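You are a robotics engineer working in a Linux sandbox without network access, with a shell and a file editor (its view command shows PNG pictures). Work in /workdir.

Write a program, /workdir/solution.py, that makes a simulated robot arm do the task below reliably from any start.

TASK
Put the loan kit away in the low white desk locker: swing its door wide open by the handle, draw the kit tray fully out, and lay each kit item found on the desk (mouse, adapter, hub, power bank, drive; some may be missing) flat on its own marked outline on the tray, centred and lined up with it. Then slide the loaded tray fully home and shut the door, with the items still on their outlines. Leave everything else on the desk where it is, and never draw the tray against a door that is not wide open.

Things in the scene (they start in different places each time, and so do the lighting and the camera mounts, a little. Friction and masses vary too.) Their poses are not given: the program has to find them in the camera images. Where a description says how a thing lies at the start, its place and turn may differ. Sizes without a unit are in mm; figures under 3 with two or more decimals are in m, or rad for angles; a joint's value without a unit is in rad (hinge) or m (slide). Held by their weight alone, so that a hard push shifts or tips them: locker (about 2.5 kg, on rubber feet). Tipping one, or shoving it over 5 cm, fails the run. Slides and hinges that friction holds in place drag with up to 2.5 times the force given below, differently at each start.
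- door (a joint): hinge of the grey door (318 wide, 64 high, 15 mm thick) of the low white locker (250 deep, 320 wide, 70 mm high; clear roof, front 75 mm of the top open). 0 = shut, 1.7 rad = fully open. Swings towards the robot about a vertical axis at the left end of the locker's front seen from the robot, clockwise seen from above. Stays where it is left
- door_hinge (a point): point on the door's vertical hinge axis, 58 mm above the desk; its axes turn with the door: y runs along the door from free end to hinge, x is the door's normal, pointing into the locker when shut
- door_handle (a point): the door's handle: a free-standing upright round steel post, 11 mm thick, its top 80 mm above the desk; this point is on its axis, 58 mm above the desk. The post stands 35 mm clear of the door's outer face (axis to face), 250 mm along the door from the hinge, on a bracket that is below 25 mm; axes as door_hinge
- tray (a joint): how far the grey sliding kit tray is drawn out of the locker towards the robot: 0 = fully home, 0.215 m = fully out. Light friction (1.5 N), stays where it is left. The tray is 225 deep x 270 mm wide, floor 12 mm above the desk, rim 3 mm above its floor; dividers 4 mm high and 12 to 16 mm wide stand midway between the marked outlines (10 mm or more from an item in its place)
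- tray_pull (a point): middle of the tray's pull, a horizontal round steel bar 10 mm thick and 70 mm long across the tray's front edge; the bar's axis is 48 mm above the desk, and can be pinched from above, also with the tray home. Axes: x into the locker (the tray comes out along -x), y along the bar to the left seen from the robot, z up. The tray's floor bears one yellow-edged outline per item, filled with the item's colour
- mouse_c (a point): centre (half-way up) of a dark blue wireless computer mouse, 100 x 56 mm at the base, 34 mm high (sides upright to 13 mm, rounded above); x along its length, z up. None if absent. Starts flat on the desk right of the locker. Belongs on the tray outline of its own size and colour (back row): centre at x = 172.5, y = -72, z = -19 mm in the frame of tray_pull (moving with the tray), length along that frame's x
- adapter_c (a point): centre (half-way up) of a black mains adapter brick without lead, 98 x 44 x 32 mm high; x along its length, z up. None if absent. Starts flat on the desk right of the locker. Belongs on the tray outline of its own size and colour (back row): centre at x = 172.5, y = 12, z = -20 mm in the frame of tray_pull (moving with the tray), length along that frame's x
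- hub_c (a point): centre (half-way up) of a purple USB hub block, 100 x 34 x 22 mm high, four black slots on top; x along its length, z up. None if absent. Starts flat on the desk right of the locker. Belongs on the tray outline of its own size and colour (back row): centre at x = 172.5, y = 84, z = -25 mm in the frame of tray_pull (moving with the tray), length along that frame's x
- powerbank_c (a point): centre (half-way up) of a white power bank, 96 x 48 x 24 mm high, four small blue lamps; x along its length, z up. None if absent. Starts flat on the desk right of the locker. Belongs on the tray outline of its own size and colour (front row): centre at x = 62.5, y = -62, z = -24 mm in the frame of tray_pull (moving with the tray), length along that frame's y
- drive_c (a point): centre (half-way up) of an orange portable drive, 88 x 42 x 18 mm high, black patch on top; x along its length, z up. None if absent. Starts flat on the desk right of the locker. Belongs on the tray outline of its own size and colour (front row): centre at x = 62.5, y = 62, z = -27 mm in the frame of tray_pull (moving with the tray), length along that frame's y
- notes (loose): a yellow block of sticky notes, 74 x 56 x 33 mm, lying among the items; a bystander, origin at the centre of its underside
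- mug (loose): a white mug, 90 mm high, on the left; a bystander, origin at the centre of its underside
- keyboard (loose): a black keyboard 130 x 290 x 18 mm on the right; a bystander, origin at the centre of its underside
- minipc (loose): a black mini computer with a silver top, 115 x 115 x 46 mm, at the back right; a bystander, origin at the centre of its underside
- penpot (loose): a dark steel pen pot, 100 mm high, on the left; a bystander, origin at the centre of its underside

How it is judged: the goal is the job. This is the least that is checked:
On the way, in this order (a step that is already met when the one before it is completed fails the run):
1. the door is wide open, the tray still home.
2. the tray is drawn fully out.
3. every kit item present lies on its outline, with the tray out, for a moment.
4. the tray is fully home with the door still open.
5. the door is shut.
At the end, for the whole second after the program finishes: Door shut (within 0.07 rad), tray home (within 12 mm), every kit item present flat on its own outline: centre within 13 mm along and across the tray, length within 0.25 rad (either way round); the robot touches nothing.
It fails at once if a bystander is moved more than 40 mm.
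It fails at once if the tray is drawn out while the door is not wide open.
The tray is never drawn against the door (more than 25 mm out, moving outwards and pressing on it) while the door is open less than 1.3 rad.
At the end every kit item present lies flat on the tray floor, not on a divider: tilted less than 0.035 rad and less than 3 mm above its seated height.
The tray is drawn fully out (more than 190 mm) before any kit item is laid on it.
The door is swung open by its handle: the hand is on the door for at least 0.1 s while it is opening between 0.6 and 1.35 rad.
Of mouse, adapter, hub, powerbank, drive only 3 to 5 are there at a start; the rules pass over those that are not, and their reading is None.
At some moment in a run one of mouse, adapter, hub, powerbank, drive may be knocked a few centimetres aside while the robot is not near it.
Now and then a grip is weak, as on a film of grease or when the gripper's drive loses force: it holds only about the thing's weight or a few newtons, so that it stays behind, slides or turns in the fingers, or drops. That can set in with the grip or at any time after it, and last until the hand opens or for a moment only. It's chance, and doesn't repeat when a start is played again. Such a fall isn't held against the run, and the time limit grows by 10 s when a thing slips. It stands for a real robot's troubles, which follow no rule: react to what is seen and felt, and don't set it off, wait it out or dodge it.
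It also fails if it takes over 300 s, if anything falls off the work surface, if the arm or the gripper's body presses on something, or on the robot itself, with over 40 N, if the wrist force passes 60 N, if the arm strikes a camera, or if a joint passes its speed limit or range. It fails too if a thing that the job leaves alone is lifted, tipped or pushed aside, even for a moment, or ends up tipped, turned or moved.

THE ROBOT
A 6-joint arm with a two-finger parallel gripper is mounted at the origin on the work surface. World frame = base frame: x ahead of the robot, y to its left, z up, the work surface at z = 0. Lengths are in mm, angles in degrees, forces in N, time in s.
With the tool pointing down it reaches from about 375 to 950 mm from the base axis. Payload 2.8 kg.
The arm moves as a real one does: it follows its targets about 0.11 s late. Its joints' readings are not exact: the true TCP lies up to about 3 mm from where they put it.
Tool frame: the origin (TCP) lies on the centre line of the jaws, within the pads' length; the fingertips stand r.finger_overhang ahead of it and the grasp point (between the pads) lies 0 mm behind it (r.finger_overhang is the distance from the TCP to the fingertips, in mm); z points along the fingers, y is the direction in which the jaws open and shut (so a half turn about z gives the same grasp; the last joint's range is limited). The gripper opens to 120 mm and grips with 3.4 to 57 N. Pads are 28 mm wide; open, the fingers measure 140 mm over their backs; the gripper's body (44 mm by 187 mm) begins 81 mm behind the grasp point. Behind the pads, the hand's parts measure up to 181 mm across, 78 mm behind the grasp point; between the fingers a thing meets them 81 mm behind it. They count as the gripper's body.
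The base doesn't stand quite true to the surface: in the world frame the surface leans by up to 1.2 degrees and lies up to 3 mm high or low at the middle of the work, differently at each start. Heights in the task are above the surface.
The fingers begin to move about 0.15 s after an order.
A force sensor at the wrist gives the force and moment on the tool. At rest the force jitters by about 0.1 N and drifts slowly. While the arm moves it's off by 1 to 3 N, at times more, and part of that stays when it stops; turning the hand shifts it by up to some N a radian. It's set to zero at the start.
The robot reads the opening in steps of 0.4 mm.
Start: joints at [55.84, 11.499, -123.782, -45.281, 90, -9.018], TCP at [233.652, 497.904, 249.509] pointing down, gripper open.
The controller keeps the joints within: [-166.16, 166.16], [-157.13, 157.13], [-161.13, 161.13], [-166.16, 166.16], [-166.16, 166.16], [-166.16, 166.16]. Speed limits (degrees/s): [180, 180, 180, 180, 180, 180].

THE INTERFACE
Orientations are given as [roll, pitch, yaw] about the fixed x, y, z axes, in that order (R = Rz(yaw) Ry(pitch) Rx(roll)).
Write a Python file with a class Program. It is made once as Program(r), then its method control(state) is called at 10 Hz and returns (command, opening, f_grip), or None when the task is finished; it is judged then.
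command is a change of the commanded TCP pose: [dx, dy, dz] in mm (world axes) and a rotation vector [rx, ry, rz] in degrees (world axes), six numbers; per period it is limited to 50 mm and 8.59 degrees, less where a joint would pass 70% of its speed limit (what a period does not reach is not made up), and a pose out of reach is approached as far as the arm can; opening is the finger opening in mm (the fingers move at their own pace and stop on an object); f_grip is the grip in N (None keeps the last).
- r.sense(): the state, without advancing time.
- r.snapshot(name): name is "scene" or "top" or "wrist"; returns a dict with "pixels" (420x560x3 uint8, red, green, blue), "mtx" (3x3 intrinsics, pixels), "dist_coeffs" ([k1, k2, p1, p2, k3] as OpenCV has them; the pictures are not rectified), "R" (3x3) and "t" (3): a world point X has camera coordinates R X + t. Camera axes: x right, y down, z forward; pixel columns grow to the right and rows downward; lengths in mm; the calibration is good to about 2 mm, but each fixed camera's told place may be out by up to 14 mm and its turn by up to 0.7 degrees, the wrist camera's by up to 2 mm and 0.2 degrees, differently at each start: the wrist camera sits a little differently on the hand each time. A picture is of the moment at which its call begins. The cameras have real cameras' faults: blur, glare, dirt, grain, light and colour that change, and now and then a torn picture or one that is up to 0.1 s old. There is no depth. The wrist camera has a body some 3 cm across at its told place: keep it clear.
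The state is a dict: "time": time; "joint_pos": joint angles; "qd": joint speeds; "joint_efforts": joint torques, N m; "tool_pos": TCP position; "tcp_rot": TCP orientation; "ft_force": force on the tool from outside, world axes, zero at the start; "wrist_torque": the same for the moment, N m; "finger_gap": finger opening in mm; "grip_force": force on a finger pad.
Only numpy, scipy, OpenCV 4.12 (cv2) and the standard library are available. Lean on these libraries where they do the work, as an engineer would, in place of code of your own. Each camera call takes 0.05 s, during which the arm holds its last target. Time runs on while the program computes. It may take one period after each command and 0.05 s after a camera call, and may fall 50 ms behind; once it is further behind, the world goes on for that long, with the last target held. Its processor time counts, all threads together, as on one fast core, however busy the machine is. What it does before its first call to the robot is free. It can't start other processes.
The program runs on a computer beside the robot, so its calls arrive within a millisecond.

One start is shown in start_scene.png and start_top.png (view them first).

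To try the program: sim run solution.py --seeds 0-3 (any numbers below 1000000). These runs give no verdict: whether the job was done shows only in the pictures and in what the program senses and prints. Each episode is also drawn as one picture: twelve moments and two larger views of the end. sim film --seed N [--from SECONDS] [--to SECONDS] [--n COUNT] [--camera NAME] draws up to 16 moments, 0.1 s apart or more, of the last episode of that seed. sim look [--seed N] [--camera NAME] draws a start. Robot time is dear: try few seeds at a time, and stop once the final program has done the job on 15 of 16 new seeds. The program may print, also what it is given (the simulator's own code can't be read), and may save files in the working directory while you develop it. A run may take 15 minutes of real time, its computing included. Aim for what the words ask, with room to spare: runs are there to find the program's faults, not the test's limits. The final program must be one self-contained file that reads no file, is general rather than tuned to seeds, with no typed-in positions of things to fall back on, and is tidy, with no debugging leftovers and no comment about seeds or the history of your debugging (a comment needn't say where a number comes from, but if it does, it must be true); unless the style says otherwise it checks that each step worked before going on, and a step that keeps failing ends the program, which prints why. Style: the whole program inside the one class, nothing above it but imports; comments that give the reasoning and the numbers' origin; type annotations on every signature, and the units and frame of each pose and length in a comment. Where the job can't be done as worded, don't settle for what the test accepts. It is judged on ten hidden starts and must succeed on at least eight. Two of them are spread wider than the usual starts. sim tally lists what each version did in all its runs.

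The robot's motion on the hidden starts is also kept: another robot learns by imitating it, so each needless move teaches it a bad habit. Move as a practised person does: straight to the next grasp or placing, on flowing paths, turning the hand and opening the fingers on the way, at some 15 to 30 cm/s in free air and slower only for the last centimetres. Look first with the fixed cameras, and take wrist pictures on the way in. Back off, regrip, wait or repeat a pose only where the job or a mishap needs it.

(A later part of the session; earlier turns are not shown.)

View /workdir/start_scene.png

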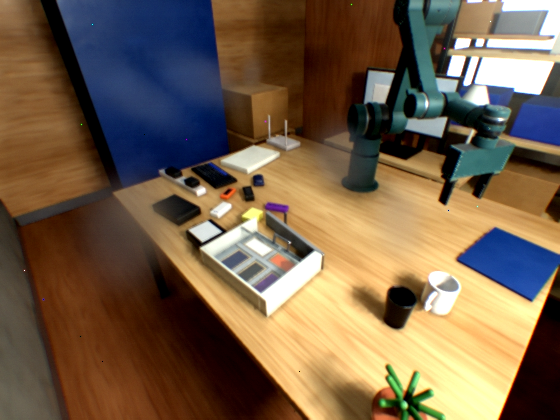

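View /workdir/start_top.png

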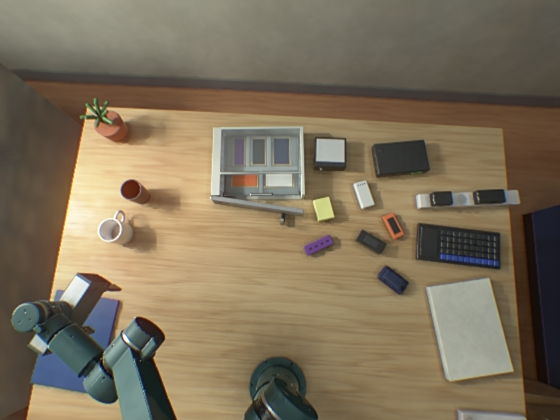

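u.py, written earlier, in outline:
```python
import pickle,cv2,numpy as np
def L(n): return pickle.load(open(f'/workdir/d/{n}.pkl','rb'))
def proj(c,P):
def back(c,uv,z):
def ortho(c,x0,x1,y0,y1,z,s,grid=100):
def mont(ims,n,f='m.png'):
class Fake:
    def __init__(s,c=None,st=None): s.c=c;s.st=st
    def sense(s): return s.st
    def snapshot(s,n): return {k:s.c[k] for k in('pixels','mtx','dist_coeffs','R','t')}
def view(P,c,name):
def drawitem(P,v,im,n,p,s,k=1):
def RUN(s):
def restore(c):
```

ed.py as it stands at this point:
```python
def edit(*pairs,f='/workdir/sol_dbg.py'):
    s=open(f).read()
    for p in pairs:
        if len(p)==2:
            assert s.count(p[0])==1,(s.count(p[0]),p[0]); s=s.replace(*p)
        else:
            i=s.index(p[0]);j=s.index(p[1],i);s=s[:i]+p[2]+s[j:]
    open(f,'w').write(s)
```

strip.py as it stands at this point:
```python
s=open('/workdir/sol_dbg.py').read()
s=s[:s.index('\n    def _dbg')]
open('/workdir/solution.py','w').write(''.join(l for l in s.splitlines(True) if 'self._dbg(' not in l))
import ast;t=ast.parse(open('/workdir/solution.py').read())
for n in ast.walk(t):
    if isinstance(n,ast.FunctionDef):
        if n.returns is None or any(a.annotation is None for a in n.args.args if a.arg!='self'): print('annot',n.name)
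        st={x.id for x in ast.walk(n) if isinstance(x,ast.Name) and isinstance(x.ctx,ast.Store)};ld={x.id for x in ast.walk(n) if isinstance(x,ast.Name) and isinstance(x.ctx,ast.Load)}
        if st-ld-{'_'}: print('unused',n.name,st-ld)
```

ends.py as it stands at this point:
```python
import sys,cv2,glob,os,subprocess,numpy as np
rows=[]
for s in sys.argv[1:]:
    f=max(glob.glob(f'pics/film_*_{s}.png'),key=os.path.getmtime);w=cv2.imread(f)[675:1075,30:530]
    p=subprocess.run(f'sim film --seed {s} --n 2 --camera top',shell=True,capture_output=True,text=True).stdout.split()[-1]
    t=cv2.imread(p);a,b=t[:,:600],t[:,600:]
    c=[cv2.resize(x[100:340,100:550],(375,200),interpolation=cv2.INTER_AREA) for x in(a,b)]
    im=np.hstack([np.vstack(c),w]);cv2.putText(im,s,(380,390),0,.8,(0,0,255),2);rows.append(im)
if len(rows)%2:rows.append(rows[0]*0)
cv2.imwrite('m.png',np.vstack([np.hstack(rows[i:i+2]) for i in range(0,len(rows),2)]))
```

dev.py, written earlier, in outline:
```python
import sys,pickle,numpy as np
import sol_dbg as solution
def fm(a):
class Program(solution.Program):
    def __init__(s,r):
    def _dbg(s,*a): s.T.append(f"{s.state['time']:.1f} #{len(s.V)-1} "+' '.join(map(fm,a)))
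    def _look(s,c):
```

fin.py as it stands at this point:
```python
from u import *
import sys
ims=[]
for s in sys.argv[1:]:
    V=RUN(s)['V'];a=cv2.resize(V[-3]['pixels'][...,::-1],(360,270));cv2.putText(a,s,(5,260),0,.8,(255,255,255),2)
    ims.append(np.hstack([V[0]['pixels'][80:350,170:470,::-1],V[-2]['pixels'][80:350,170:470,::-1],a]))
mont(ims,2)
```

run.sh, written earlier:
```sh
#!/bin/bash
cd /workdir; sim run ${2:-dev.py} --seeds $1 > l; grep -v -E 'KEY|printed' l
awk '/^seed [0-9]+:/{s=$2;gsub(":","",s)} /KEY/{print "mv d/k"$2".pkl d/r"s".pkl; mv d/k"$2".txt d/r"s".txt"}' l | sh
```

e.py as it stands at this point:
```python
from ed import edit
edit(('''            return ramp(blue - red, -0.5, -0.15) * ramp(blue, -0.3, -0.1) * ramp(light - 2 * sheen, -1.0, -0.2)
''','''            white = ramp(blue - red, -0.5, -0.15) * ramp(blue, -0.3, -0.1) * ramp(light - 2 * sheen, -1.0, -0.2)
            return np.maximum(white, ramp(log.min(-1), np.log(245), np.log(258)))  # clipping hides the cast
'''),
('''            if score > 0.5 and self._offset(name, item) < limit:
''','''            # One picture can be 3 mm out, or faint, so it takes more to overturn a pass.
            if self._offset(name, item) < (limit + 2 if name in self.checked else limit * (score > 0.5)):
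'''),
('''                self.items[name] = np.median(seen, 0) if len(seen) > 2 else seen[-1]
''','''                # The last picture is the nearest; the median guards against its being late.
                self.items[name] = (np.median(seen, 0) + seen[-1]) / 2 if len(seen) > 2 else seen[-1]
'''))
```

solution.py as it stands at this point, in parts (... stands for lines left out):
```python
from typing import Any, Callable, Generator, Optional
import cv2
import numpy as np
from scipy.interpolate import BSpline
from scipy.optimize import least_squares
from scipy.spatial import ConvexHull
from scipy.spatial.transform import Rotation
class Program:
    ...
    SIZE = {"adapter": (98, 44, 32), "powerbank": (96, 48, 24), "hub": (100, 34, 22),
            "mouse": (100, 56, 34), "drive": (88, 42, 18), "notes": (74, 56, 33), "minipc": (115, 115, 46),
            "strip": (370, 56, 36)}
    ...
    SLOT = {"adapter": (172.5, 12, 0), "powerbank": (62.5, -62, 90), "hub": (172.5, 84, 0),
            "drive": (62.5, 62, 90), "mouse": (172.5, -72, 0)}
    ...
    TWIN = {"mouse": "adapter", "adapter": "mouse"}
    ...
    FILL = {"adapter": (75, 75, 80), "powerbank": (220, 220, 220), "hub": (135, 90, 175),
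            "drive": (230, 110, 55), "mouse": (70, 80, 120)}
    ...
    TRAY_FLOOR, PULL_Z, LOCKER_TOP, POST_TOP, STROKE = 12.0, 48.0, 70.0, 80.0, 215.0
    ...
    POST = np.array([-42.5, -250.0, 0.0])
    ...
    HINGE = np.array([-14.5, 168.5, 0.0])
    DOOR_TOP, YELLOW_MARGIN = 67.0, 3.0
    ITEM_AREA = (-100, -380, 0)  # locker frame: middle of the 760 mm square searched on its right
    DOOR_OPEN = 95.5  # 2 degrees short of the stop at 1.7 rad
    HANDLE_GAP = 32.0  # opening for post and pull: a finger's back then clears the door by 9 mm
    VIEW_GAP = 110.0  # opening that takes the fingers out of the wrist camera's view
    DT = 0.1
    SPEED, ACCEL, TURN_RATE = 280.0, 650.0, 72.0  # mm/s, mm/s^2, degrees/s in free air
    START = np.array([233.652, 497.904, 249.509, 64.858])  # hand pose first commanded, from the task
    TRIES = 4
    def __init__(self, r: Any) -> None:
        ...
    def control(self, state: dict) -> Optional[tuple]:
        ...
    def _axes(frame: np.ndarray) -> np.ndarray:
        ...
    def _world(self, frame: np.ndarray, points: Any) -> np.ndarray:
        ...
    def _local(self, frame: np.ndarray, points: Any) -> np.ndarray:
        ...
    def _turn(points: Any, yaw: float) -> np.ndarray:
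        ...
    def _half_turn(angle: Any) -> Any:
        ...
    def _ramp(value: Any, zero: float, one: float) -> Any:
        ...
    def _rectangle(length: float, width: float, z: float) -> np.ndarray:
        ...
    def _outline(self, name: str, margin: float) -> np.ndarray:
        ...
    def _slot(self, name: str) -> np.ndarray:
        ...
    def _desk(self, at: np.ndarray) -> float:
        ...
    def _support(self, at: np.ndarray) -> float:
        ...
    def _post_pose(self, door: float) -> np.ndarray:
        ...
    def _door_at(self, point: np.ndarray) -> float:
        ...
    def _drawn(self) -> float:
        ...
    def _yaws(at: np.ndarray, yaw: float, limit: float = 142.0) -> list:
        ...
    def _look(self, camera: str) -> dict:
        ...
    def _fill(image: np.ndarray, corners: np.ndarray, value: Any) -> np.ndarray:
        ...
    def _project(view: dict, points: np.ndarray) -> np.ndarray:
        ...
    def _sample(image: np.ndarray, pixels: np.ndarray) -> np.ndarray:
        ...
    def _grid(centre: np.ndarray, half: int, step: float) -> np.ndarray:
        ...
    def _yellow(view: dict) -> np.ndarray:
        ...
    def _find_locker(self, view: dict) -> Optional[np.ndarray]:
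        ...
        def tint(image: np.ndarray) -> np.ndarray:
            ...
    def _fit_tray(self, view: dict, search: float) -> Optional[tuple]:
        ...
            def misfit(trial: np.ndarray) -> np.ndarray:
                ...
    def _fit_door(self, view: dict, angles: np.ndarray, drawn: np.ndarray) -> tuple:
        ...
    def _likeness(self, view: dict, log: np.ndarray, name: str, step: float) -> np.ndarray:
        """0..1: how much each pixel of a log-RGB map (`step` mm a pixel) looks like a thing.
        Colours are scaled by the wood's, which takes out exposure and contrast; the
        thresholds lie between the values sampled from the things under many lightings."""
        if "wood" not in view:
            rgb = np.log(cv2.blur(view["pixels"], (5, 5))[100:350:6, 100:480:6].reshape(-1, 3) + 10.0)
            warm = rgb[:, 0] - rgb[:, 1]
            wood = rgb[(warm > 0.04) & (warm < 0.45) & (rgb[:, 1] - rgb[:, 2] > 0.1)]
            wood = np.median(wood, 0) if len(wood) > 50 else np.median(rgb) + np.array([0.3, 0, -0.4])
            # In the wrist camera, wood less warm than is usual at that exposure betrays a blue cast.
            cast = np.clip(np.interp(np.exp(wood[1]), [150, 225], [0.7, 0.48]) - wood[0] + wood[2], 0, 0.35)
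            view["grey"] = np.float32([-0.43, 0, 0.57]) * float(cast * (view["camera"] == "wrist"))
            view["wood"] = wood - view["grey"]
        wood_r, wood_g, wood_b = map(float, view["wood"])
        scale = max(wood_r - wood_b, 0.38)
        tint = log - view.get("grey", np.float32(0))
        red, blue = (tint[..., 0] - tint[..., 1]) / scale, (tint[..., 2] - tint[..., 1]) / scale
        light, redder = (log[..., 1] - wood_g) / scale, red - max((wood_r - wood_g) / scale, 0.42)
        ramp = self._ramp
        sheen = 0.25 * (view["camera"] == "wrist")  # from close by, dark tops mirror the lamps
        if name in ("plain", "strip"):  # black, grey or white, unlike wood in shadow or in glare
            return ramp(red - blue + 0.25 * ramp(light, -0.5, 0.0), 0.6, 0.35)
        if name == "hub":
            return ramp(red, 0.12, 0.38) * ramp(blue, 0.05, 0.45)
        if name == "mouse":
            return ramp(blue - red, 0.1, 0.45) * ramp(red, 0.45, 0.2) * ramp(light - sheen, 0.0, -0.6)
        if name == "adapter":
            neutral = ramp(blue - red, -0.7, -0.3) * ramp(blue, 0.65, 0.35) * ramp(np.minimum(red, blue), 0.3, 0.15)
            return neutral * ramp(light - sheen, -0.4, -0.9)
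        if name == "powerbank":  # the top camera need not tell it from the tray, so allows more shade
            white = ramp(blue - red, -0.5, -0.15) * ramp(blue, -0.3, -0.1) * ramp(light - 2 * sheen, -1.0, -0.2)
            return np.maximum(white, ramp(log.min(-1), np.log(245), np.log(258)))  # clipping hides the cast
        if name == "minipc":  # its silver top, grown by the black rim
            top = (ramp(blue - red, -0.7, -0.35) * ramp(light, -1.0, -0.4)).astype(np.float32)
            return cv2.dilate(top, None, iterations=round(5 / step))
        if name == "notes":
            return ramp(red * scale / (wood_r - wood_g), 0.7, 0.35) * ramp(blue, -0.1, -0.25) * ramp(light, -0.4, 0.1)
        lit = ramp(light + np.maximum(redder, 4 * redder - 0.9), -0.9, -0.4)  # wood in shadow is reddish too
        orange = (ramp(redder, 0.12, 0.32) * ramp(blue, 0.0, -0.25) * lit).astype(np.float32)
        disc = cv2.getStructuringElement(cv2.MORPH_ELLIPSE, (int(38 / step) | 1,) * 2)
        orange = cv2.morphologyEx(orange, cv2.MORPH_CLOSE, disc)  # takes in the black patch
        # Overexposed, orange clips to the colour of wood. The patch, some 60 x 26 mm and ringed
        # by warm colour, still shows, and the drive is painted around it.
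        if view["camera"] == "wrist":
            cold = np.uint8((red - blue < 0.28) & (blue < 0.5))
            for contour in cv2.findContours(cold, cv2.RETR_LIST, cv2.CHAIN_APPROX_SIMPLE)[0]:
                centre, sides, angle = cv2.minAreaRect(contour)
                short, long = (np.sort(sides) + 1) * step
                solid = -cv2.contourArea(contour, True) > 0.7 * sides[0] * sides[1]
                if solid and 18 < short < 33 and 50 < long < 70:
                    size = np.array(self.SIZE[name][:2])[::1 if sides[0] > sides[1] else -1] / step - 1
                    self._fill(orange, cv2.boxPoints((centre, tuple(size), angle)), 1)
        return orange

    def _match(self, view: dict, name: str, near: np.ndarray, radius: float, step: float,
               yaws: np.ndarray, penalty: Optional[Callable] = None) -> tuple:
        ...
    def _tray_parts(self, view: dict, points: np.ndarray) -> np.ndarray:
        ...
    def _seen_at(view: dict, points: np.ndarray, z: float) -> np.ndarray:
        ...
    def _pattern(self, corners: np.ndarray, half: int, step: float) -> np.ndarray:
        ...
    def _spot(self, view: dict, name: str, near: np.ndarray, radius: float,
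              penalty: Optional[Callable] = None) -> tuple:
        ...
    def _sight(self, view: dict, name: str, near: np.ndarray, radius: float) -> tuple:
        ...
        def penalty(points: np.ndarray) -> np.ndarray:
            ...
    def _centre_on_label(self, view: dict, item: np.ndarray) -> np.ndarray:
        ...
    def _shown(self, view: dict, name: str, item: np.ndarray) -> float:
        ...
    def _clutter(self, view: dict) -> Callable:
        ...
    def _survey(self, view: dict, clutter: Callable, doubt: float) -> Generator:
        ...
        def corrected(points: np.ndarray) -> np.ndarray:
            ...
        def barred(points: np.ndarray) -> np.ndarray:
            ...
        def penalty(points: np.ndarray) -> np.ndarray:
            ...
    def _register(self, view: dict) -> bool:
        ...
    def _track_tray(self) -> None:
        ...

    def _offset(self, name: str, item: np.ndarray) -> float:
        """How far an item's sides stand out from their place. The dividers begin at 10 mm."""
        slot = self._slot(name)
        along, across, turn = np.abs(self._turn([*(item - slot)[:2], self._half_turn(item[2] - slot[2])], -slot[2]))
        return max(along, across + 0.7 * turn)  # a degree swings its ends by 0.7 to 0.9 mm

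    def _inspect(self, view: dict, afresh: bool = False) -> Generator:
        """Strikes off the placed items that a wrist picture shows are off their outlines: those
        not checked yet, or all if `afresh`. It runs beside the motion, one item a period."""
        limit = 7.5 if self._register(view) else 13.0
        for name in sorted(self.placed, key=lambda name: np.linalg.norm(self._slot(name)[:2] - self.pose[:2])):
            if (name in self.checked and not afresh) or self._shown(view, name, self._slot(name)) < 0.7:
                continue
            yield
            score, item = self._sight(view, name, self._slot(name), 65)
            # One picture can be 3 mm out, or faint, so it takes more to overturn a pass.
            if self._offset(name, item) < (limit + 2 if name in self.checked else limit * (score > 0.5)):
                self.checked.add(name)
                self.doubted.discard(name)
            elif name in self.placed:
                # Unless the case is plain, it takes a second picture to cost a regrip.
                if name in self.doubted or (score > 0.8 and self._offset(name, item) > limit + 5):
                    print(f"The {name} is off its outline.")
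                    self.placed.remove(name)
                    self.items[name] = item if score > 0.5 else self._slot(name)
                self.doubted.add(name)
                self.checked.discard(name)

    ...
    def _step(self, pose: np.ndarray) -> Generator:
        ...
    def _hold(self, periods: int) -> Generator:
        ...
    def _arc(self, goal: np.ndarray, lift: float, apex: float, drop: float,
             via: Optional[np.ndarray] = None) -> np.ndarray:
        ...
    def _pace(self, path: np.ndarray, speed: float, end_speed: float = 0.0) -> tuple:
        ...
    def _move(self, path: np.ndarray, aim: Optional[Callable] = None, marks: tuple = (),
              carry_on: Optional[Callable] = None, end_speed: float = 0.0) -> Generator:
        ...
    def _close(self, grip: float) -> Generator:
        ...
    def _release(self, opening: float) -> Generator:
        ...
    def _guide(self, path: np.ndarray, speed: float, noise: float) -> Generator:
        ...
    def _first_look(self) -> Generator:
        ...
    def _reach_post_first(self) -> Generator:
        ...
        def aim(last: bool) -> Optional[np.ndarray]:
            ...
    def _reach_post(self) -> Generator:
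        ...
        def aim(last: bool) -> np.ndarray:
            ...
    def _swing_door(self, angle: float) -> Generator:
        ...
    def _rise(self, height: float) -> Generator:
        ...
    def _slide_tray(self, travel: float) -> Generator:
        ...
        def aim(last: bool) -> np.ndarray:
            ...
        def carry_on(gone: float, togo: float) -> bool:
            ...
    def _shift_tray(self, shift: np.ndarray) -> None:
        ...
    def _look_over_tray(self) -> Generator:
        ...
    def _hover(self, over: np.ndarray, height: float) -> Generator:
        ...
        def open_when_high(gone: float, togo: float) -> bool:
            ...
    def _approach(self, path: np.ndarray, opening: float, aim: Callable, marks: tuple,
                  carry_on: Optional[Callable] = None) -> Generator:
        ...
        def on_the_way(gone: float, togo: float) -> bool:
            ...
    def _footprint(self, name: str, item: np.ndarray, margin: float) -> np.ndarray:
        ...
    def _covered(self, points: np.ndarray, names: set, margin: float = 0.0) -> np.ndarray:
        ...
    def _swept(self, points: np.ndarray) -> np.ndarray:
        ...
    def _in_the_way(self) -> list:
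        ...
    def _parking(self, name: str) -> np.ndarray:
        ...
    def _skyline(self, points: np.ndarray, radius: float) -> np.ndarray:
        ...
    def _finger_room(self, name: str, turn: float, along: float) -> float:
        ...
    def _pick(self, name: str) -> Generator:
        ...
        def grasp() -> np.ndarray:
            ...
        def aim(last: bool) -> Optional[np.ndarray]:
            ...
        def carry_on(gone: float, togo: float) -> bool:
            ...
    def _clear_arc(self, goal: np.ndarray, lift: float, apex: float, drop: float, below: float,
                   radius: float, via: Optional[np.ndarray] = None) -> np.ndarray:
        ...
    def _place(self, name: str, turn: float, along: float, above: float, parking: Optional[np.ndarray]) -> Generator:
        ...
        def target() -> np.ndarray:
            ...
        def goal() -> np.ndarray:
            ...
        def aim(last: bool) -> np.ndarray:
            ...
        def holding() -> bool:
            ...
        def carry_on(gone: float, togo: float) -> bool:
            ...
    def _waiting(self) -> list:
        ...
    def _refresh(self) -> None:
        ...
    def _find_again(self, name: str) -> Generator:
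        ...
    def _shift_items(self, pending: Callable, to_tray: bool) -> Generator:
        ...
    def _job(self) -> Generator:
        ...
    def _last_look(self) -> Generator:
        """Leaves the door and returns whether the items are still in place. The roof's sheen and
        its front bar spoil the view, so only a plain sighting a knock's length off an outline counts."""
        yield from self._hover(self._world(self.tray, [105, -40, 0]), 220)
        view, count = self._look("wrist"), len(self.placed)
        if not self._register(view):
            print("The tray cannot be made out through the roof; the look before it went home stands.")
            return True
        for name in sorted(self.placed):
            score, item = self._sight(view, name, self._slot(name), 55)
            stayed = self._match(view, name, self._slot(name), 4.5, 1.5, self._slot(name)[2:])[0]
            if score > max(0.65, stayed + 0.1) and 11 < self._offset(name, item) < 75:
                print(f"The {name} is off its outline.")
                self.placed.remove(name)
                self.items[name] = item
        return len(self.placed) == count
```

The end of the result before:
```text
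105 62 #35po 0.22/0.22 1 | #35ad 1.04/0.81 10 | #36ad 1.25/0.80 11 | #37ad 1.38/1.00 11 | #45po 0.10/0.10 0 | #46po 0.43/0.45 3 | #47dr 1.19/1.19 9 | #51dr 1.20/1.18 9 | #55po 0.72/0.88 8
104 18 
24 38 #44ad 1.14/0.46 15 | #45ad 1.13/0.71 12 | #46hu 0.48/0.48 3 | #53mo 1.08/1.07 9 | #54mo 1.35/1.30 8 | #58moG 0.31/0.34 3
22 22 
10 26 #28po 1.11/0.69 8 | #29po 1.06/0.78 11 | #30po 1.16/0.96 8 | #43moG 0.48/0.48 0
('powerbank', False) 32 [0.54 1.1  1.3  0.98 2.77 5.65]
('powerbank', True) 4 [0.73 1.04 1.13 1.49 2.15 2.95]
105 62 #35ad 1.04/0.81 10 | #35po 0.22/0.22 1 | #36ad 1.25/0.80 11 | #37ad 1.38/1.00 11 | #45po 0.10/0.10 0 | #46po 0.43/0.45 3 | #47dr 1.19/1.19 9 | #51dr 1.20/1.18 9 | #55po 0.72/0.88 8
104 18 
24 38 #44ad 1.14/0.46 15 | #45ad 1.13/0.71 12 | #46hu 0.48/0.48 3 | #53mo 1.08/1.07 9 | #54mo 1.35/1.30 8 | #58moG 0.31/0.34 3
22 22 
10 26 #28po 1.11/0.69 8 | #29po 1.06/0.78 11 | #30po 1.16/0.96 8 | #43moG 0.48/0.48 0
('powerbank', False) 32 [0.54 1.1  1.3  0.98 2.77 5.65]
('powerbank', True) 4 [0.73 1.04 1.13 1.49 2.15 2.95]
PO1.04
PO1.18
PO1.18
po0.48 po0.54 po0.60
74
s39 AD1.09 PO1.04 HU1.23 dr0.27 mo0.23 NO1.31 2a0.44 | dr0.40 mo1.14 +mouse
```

```bash
cd /workdir && cat > t10.py <<'E'
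from u import *
V=RUN(105)['V'];ims=[]
for i in (35,45,46):
    P,v=restore(V[i]);P.measured=True;P._register(v);print(v['grey'],v['wood'])
    log=np.log(cv2.GaussianBlur(v['pixels'].astype(np.float32),(0,0),1)+10)
    u=P._project(v,np.r_[P._slot('powerbank')[:2],35]).astype(int);print(v['pixels'][u[1]-3:u[1]+3,u[0]].tolist())
    g=lambda a:cv2.cvtColor(np.uint8(a*255),cv2.COLOR_GRAY2BGR)
    ims+=[np.ascontiguousarray(v['pixels'][...,::-1]),g(P._likeness(v,log,'powerbank',1)),g(P._ramp(P._yellow(v),8,18))]
mont(ims,3)
E
python3 t10.py
```

View /workdir/m.png

```text
[5.34 5.38 5.38] [5.43 5.13 4.7 ]
[[255, 255, 255], [255, 255, 255], [255, 255, 255], [255, 255, 255], [255, 255, 255], [255, 255, 255]]
[5.39 5.43 5.42] [5.48 5.18 4.75]
[[255, 255, 255], [255, 255, 255], [255, 255, 255], [255, 255, 255], [255, 255, 255], [255, 255, 255]]
[5.33 5.37 5.36] [5.42 5.12 4.69]
[[255, 255, 255], [255, 255, 255], [255, 255, 255], [255, 255, 255], [255, 255, 255], [255, 255, 255]]
```

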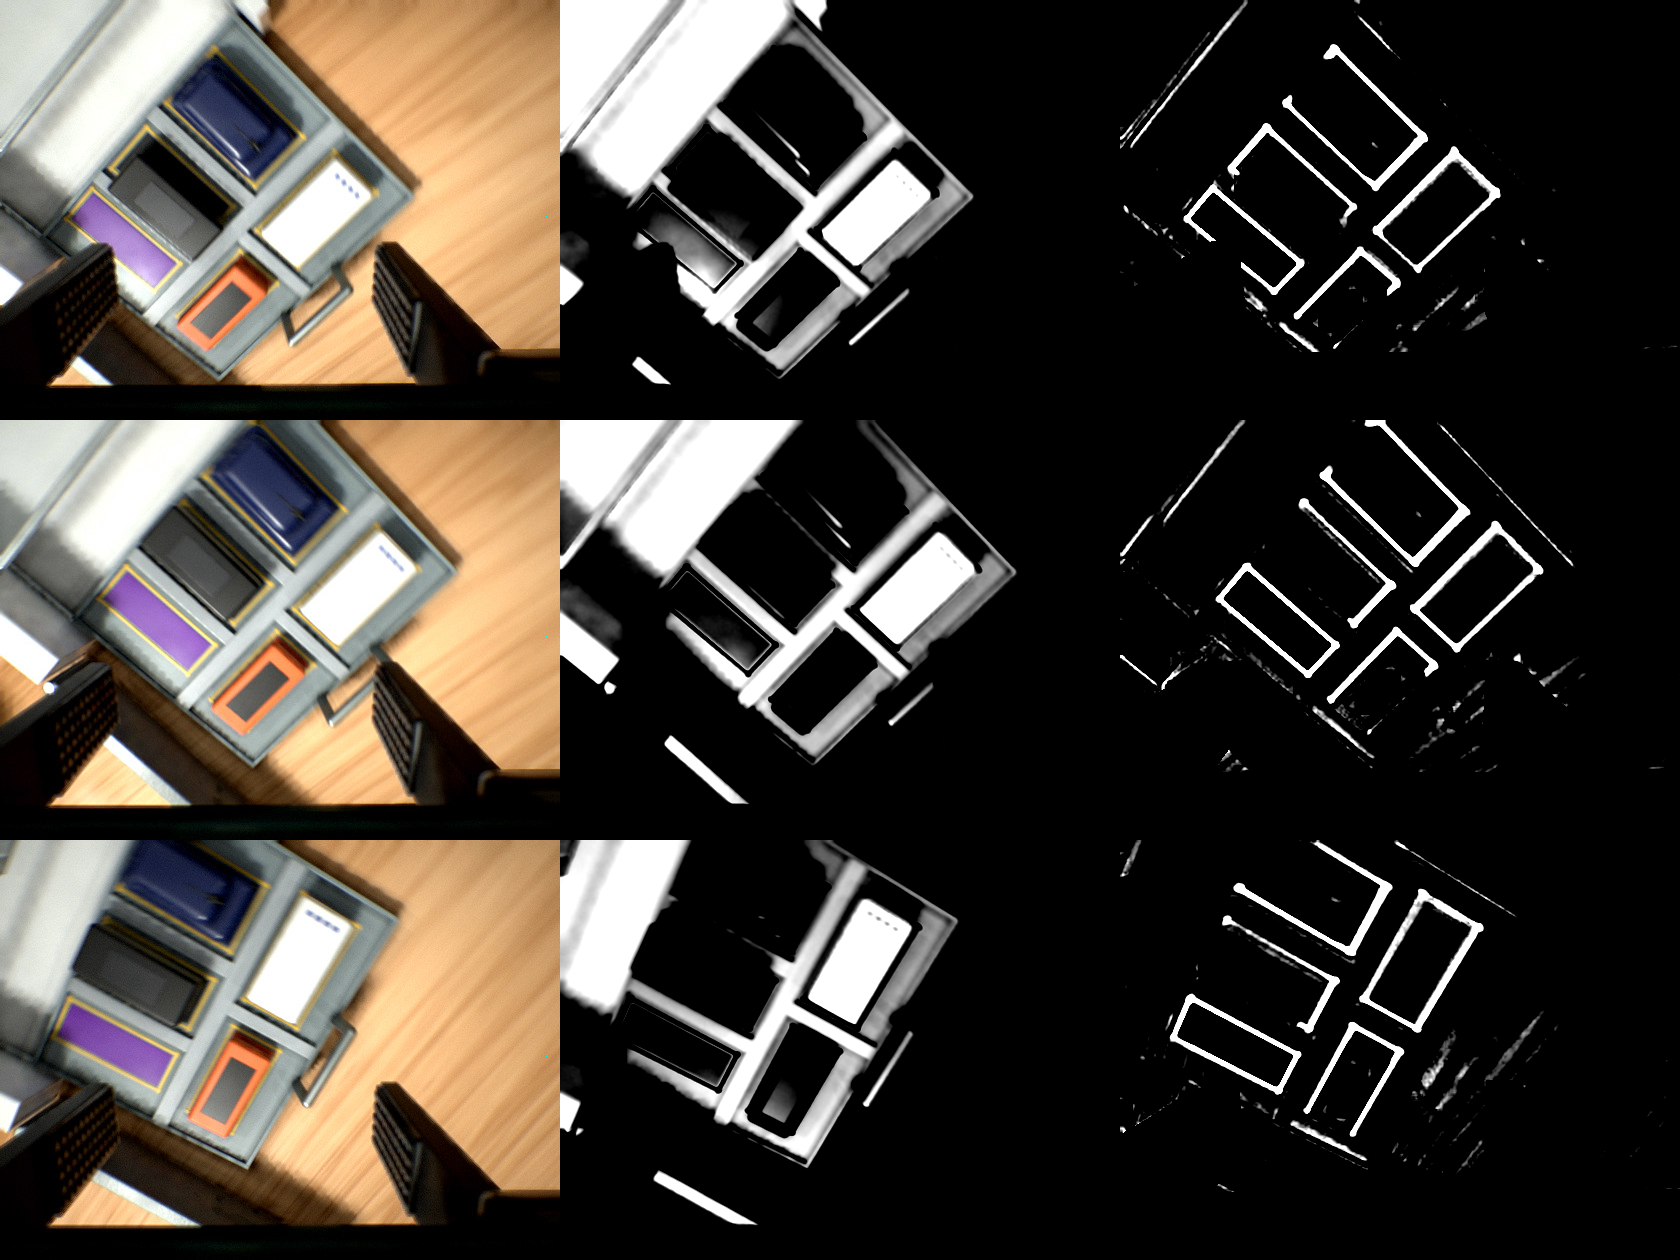

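```bash
cd /workdir && cat > e.py <<'E'
from ed import edit
edit(('''            white = ramp(blue - red''','''        if name == "minipc"''','''            return ramp(blue - red, -0.5, -0.15) * ramp(blue, -0.3, -0.1) * ramp(light - 2 * sheen, -1.0, -0.2)
'''),
('''            # One picture can be 3 mm out''','''                    print(f"The {name} is off''','''            offset = self._offset(name, item)
            if score <= 0.5 and offset < limit and name not in self.doubted:
                continue  # undecided: from straight above an item looks like its bare outline
            # One picture can be some mm out, so it takes more to overturn a pass.
            if score > 0.5 and offset < limit + 2 * (name in self.checked):
                self.checked.add(name)
                self.doubted.discard(name)
            elif name in self.placed:
                # Unless the case is plain, it takes a second picture to cost a regrip.
                if name in self.doubted or (score > 0.8 and offset > limit + 5):
'''))
E
python3 e.py; python3 strip.py; grep -n "def _inspect" -A28 solution.py; sim run solution.py --seeds 108-111 | grep -v -E "drawn,|printed"; python3 ends.py 108 109 110 111
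```

View /workdir/m.png

```text
624:    def _inspect(self, view: dict, afresh: bool = False) -> Generator:
625-        """Strikes off the placed items that a wrist picture shows are off their outlines: those
626-        not checked yet, or all if `afresh`. It runs beside the motion, one item a period."""
627-        limit = 7.5 if self._register(view) else 13.0
628-        for name in sorted(self.placed, key=lambda name: np.linalg.norm(self._slot(name)[:2] - self.pose[:2])):
629-            if (name in self.checked and not afresh) or self._shown(view, name, self._slot(name)) < 0.7:
630-                continue
631-            yield
632-            score, item = self._sight(view, name, self._slot(name), 65)
633-            offset = self._offset(name, item)
634-            if score <= 0.5 and offset < limit and name not in self.doubted:
635-                continue  # undecided: from straight above an item looks like its bare outline
636-            # One picture can be some mm out, so it takes more to overturn a pass.
637-            if score > 0.5 and offset < limit + 2 * (name in self.checked):
638-                self.checked.add(name)
639-                self.doubted.discard(name)
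640-            elif name in self.placed:
641-                # Unless the case is plain, it takes a second picture to cost a regrip.
642-                if name in self.doubted or (score > 0.8 and offset > limit + 5):
643-                    print(f"The {name} is off its outline.")
644-                    self.placed.remove(name)
645-                    self.items[name] = item if score > 0.5 else self._slot(name)
646-                self.doubted.add(name)
647-                self.checked.discard(name)
648-
649-    # -------------------------------------------------------------------- motion
650-
651-    def _step(self, pose: np.ndarray) -> Generator:
652-        """Commands a hand pose for one period. Where the elbow would fold to its limit, the
seed 108: ran (56.48 s, 1.07 s of it while the program computed)
  peaks (forces smoothed over 0.04 s; joint_speed as a share of its limit): {'wrist_N': 17.05, 'joint_speed': 0.58}
    The mouse is off its outline.
    Put away: drive, hub, mouse, powerbank.
seed 109: ran (54.81 s, 1.01 s of it while the program computed)
  peaks (forces smoothed over 0.04 s; joint_speed as a share of its limit): {'wrist_N': 19.05, 'joint_speed': 0.56}
    Put away: adapter, drive, hub, powerbank.
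seed 110: ran (84.9 s, 0.9 s of it while the program computed)
  peaks (forces smoothed over 0.04 s; joint_speed as a share of its limit): {'wrist_N': 15.19, 'joint_speed': 0.57}
    The mouse slipped from the fingers.
    The powerbank is off its outline.
    Put away: adapter, drive, mouse, powerbank.
seed 111: ran (47.63 s, 0.93 s of it while the program computed)
  peaks (forces smoothed over 0.04 s; joint_speed as a share of its limit): {'wrist_N': 12.78, 'joint_speed': 0.52}
    Put away: adapter, drive, hub.
4 run
```

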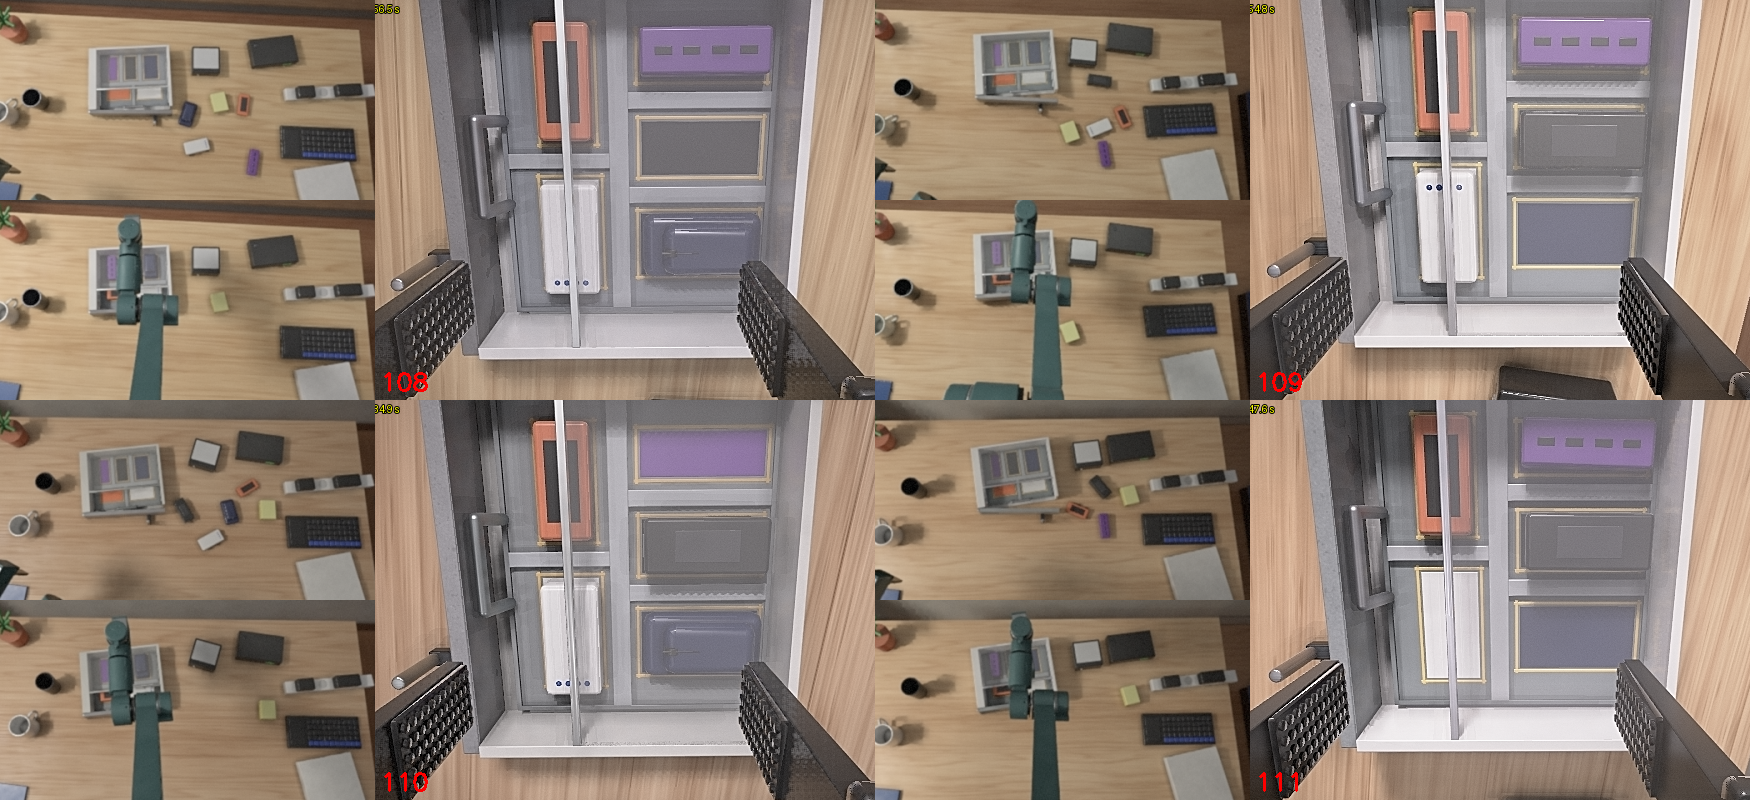

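```bash
cd /workdir && cp $(sim film --seed 110 --from 40 --to 70 --n 16 --camera wrist | awk '{print $2}') m1.png; sim run solution.py --seeds 112-115 | grep -v -E "drawn,|printed"; python3 ends.py 112 113 114 115
```

View /workdir/m1.png

View /workdir/m.png

```text
seed 112: ran (58.92 s, 0.57 s of it while the program computed)
  peaks (forces smoothed over 0.04 s; joint_speed as a share of its limit): {'wrist_N': 17.7, 'joint_speed': 0.49}
    Put away: adapter, hub, mouse, powerbank.
seed 113: ran (64.08 s, 0.97 s of it while the program computed)
  peaks (forces smoothed over 0.04 s; joint_speed as a share of its limit): {'wrist_N': 16.5, 'joint_speed': 0.48}
    The mouse slipped from the fingers.
    Put away: drive, hub, mouse, powerbank.
seed 114: ran (63.74 s, 0.84 s of it while the program computed)
  peaks (forces smoothed over 0.04 s; joint_speed as a share of its limit): {'wrist_N': 15.3, 'joint_speed': 0.61}
    The adapter is off its outline.
    Put away: adapter, drive, hub, mouse, powerbank.
seed 115: ran (64.83 s, 0.57 s of it while the program computed)
  peaks (forces smoothed over 0.04 s; joint_speed as a share of its limit): {'wrist_N': 13.96, 'joint_speed': 0.48}
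    The hub slipped from the fingers.
    Put away: adapter, drive, hub, mouse.
4 run
```

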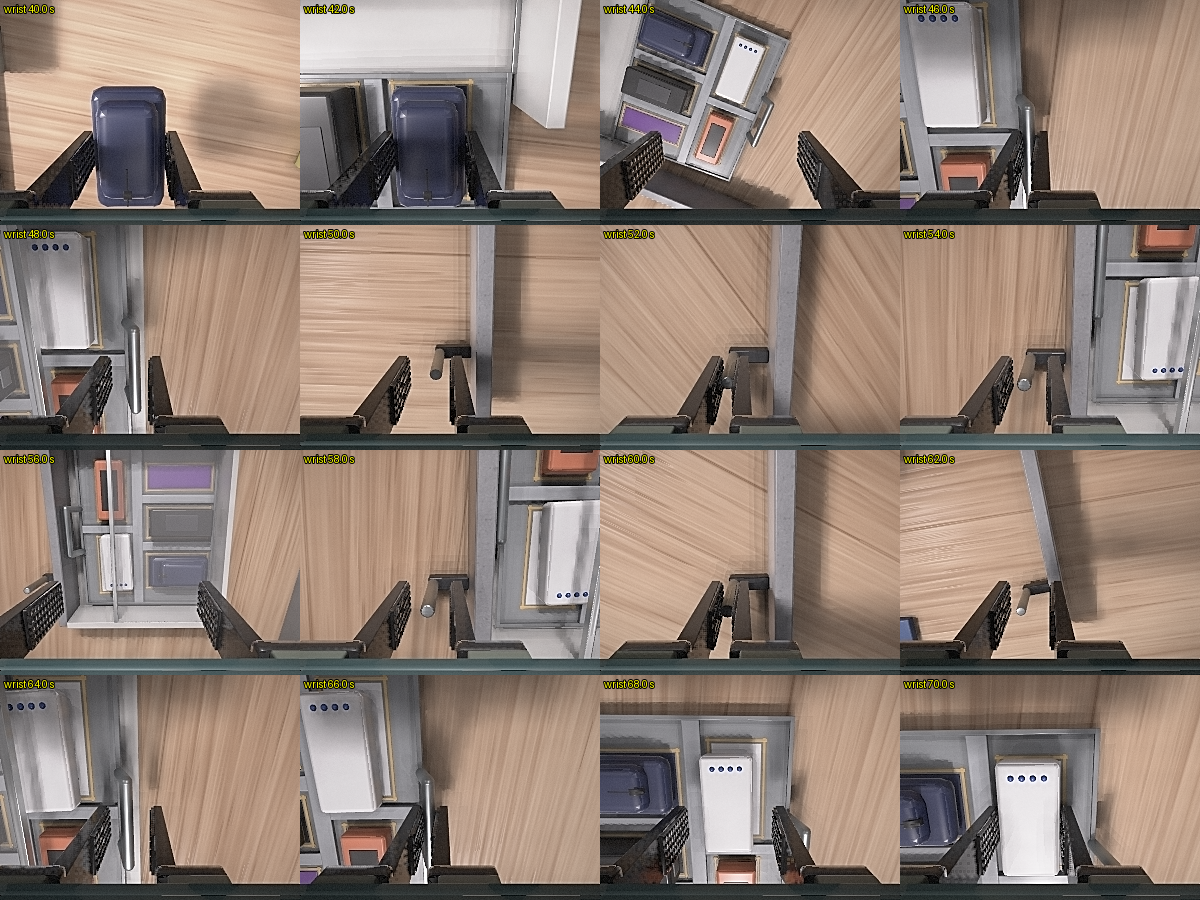

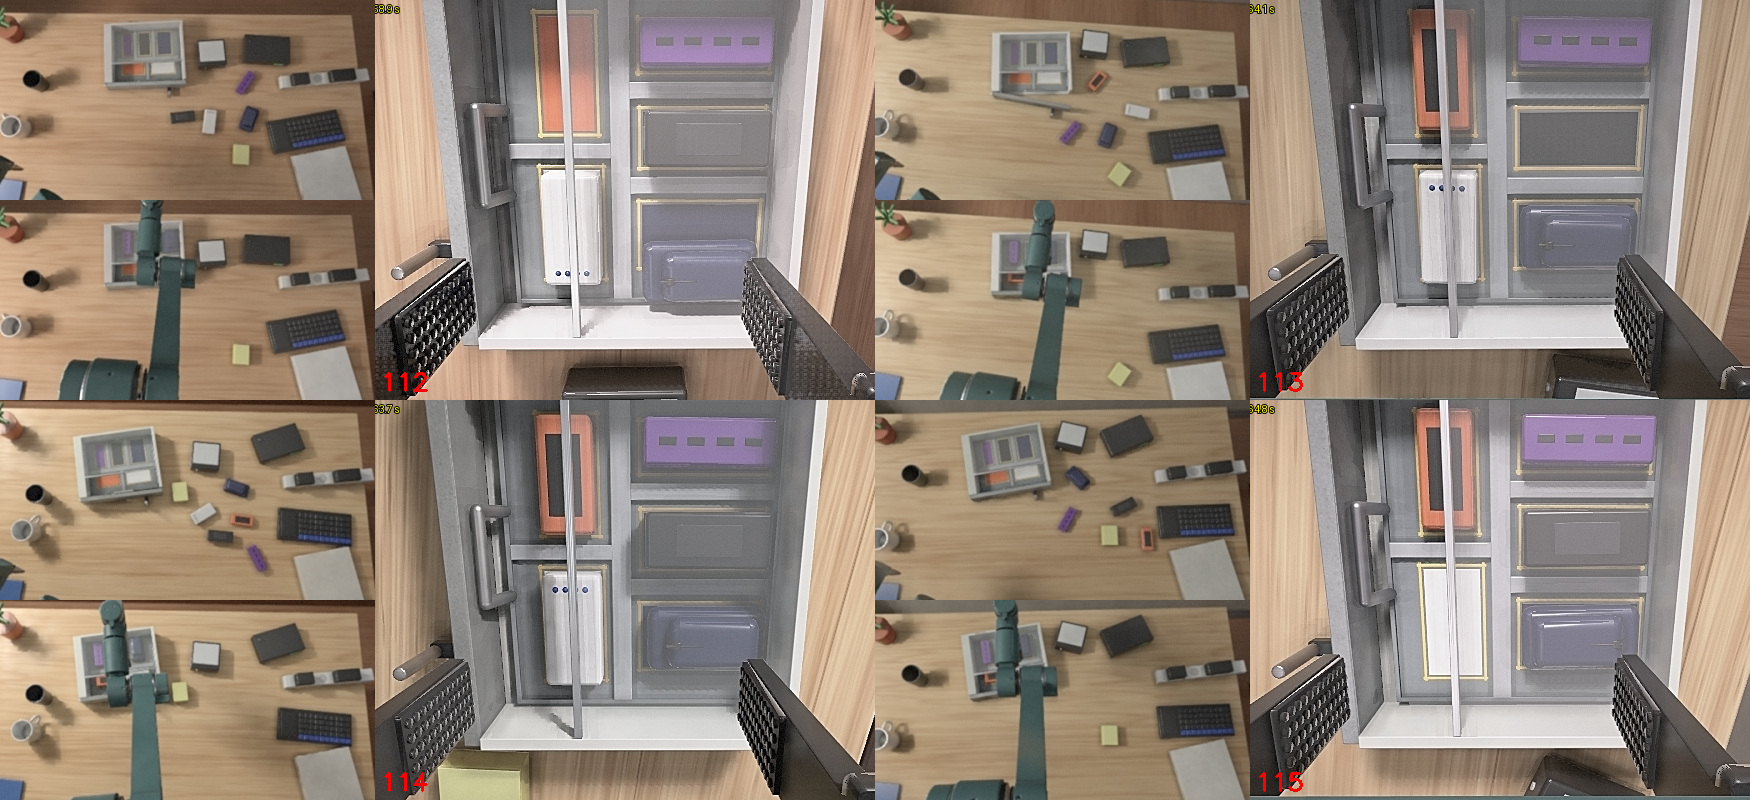

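```bash
cd /workdir && python3 - <<'E'
from ed import edit
edit(('[105, -40, 0]), 220)','[125, -40, 0]), 230)'))
E
cat > dev3.py <<'E'
import sys,numpy as np
sys.path.insert(0,'/workdir')
import dev
OFF=[dict(adapter=(-16,0,0),hub=(0,15,0),mouse=(-15,-4,0),drive=(15,0,0),powerbank=(0,-16,0)),
     dict(adapter=(0,-14,0),hub=(-16,-3,0),mouse=(0,-15,0),drive=(0,-15,0),powerbank=(-15,0,0)),
     dict(adapter=(3,15,0),hub=(4,20,0),mouse=(0,14,0),drive=(-16,3,0),powerbank=(14,0,0))]
class Program(dev.Program):
    off=None
    def _slot(s,n):
        p=super()._slot(n)
        if s.off==n: p=p+s._turn(s.O[n],s.tray[5])
        return p
    def _place(s,n,*a):
        if not hasattr(s,'O'): k=int(open('/workdir/k').read());s.O=OFF[k];print('OFF',k)
        s.off=n;r=yield from super()._place(n,*a);s.off=None
        if n in s.placed:s.items[n]=s._slot(n)
        return r
    def _inspect(s,v,afresh=False):
        s.checked|=s.placed;yield
    def _last_look(s):
        pl=set(s.placed);it=dict(s.items);yield from super()._last_look();s.placed=pl;s.items=it
        for _ in range(4):
            yield from s._hold(5);s._look('wrist')
        return True
E
./run.sh 112; for p in "0 21" "1 24" "2 9"; do set -- $p; echo $1 > k; ./run.sh $2 dev3.py; cp d/r$2.pkl d/r90$1.pkl; grep last d/r$2.txt; done; grep last d/r112.txt; python3 fin.py 112 900 901 902
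```

View /workdir/m.png

```text
seed 112: ran (59.15 s, 0.65 s of it while the program computed)
  peaks (forces smoothed over 0.04 s; joint_speed as a share of its limit): {'wrist_N': 18.06, 'joint_speed': 0.49}
    Put away: adapter, hub, mouse, powerbank.
seed 112 drawn, picture: /workdir/pics/film_148_112.png
1 run
seed 21: ran (61.51 s, 0.71 s of it while the program computed)
  peaks (forces smoothed over 0.04 s; joint_speed as a share of its limit): {'wrist_N': 15.22, 'joint_speed': 0.45}
    OFF 0
    The adapter is off its outline.
    The drive is off its outline.
    The hub is off its outline.
    The powerbank is off its outline.
    Put away: adapter, drive, hub, mouse, powerbank.
seed 21 drawn, picture: /workdir/pics/film_149_21.png
1 run
57.5 #48 last adapter 1.07 0.78 11.41
57.5 #48 last drive 1.33 1.03 14.80
57.5 #48 last hub 0.88 0.73 19.44
57.5 #48 last mouse 0.53 0.45 13.95
57.5 #48 last powerbank 1.13 1.00 13.58
seed 24: stopped at 103.00 s: the force at the wrist passed 60 N (103.0 s, 0.42 s of it while the program computed)
  peaks (forces smoothed over 0.04 s; joint_speed as a share of its limit): {'wrist_N': 61.65, 'joint_speed': 0.53}
    OFF 1
    Something lies on the outline of the mouse.
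    Something lies on the outline of the mouse.
    Something lies on the outline of the mouse.
    Something lies on the outline of the mouse.
    Something lies on the outline of the mouse.
seed 24 drawn, picture: /workdir/pics/film_150_24.png
1 run
67.7 #58 last adapter 0.82 0.83 4.41
67.7 #58 last drive 0.68 0.62 4.49
67.7 #58 last hub 1.28 1.30 3.60
67.7 #58 last mouse 0.32 0.33 2.03
seed 9: ran (64.37 s, 0.77 s of it while the program computed)
  peaks (forces smoothed over 0.04 s; joint_speed as a share of its limit): {'wrist_N': 16.52, 'joint_speed': 0.55}
    OFF 2
    The adapter is off its outline.
    The drive is off its outline.
    The powerbank is off its outline.
    Put away: adapter, drive, hub, mouse, powerbank.
seed 9 drawn, picture: /workdir/pics/film_151_9.png
1 run
60.4 #48 last adapter 0.94 0.83 15.90
60.4 #48 last drive 1.21 0.74 29.27
60.4 #48 last hub 0.83 0.77 10.93
60.4 #48 last mouse 0.38 0.30 14.46
60.4 #48 last powerbank 1.23 1.00 15.78
57.4 #44 last adapter 0.70 0.71 2.25
57.4 #44 last hub 0.95 0.96 1.49
57.4 #44 last mouse 0.49 0.49 5.41
57.4 #44 last powerbank 0.88 0.89 1.30
```

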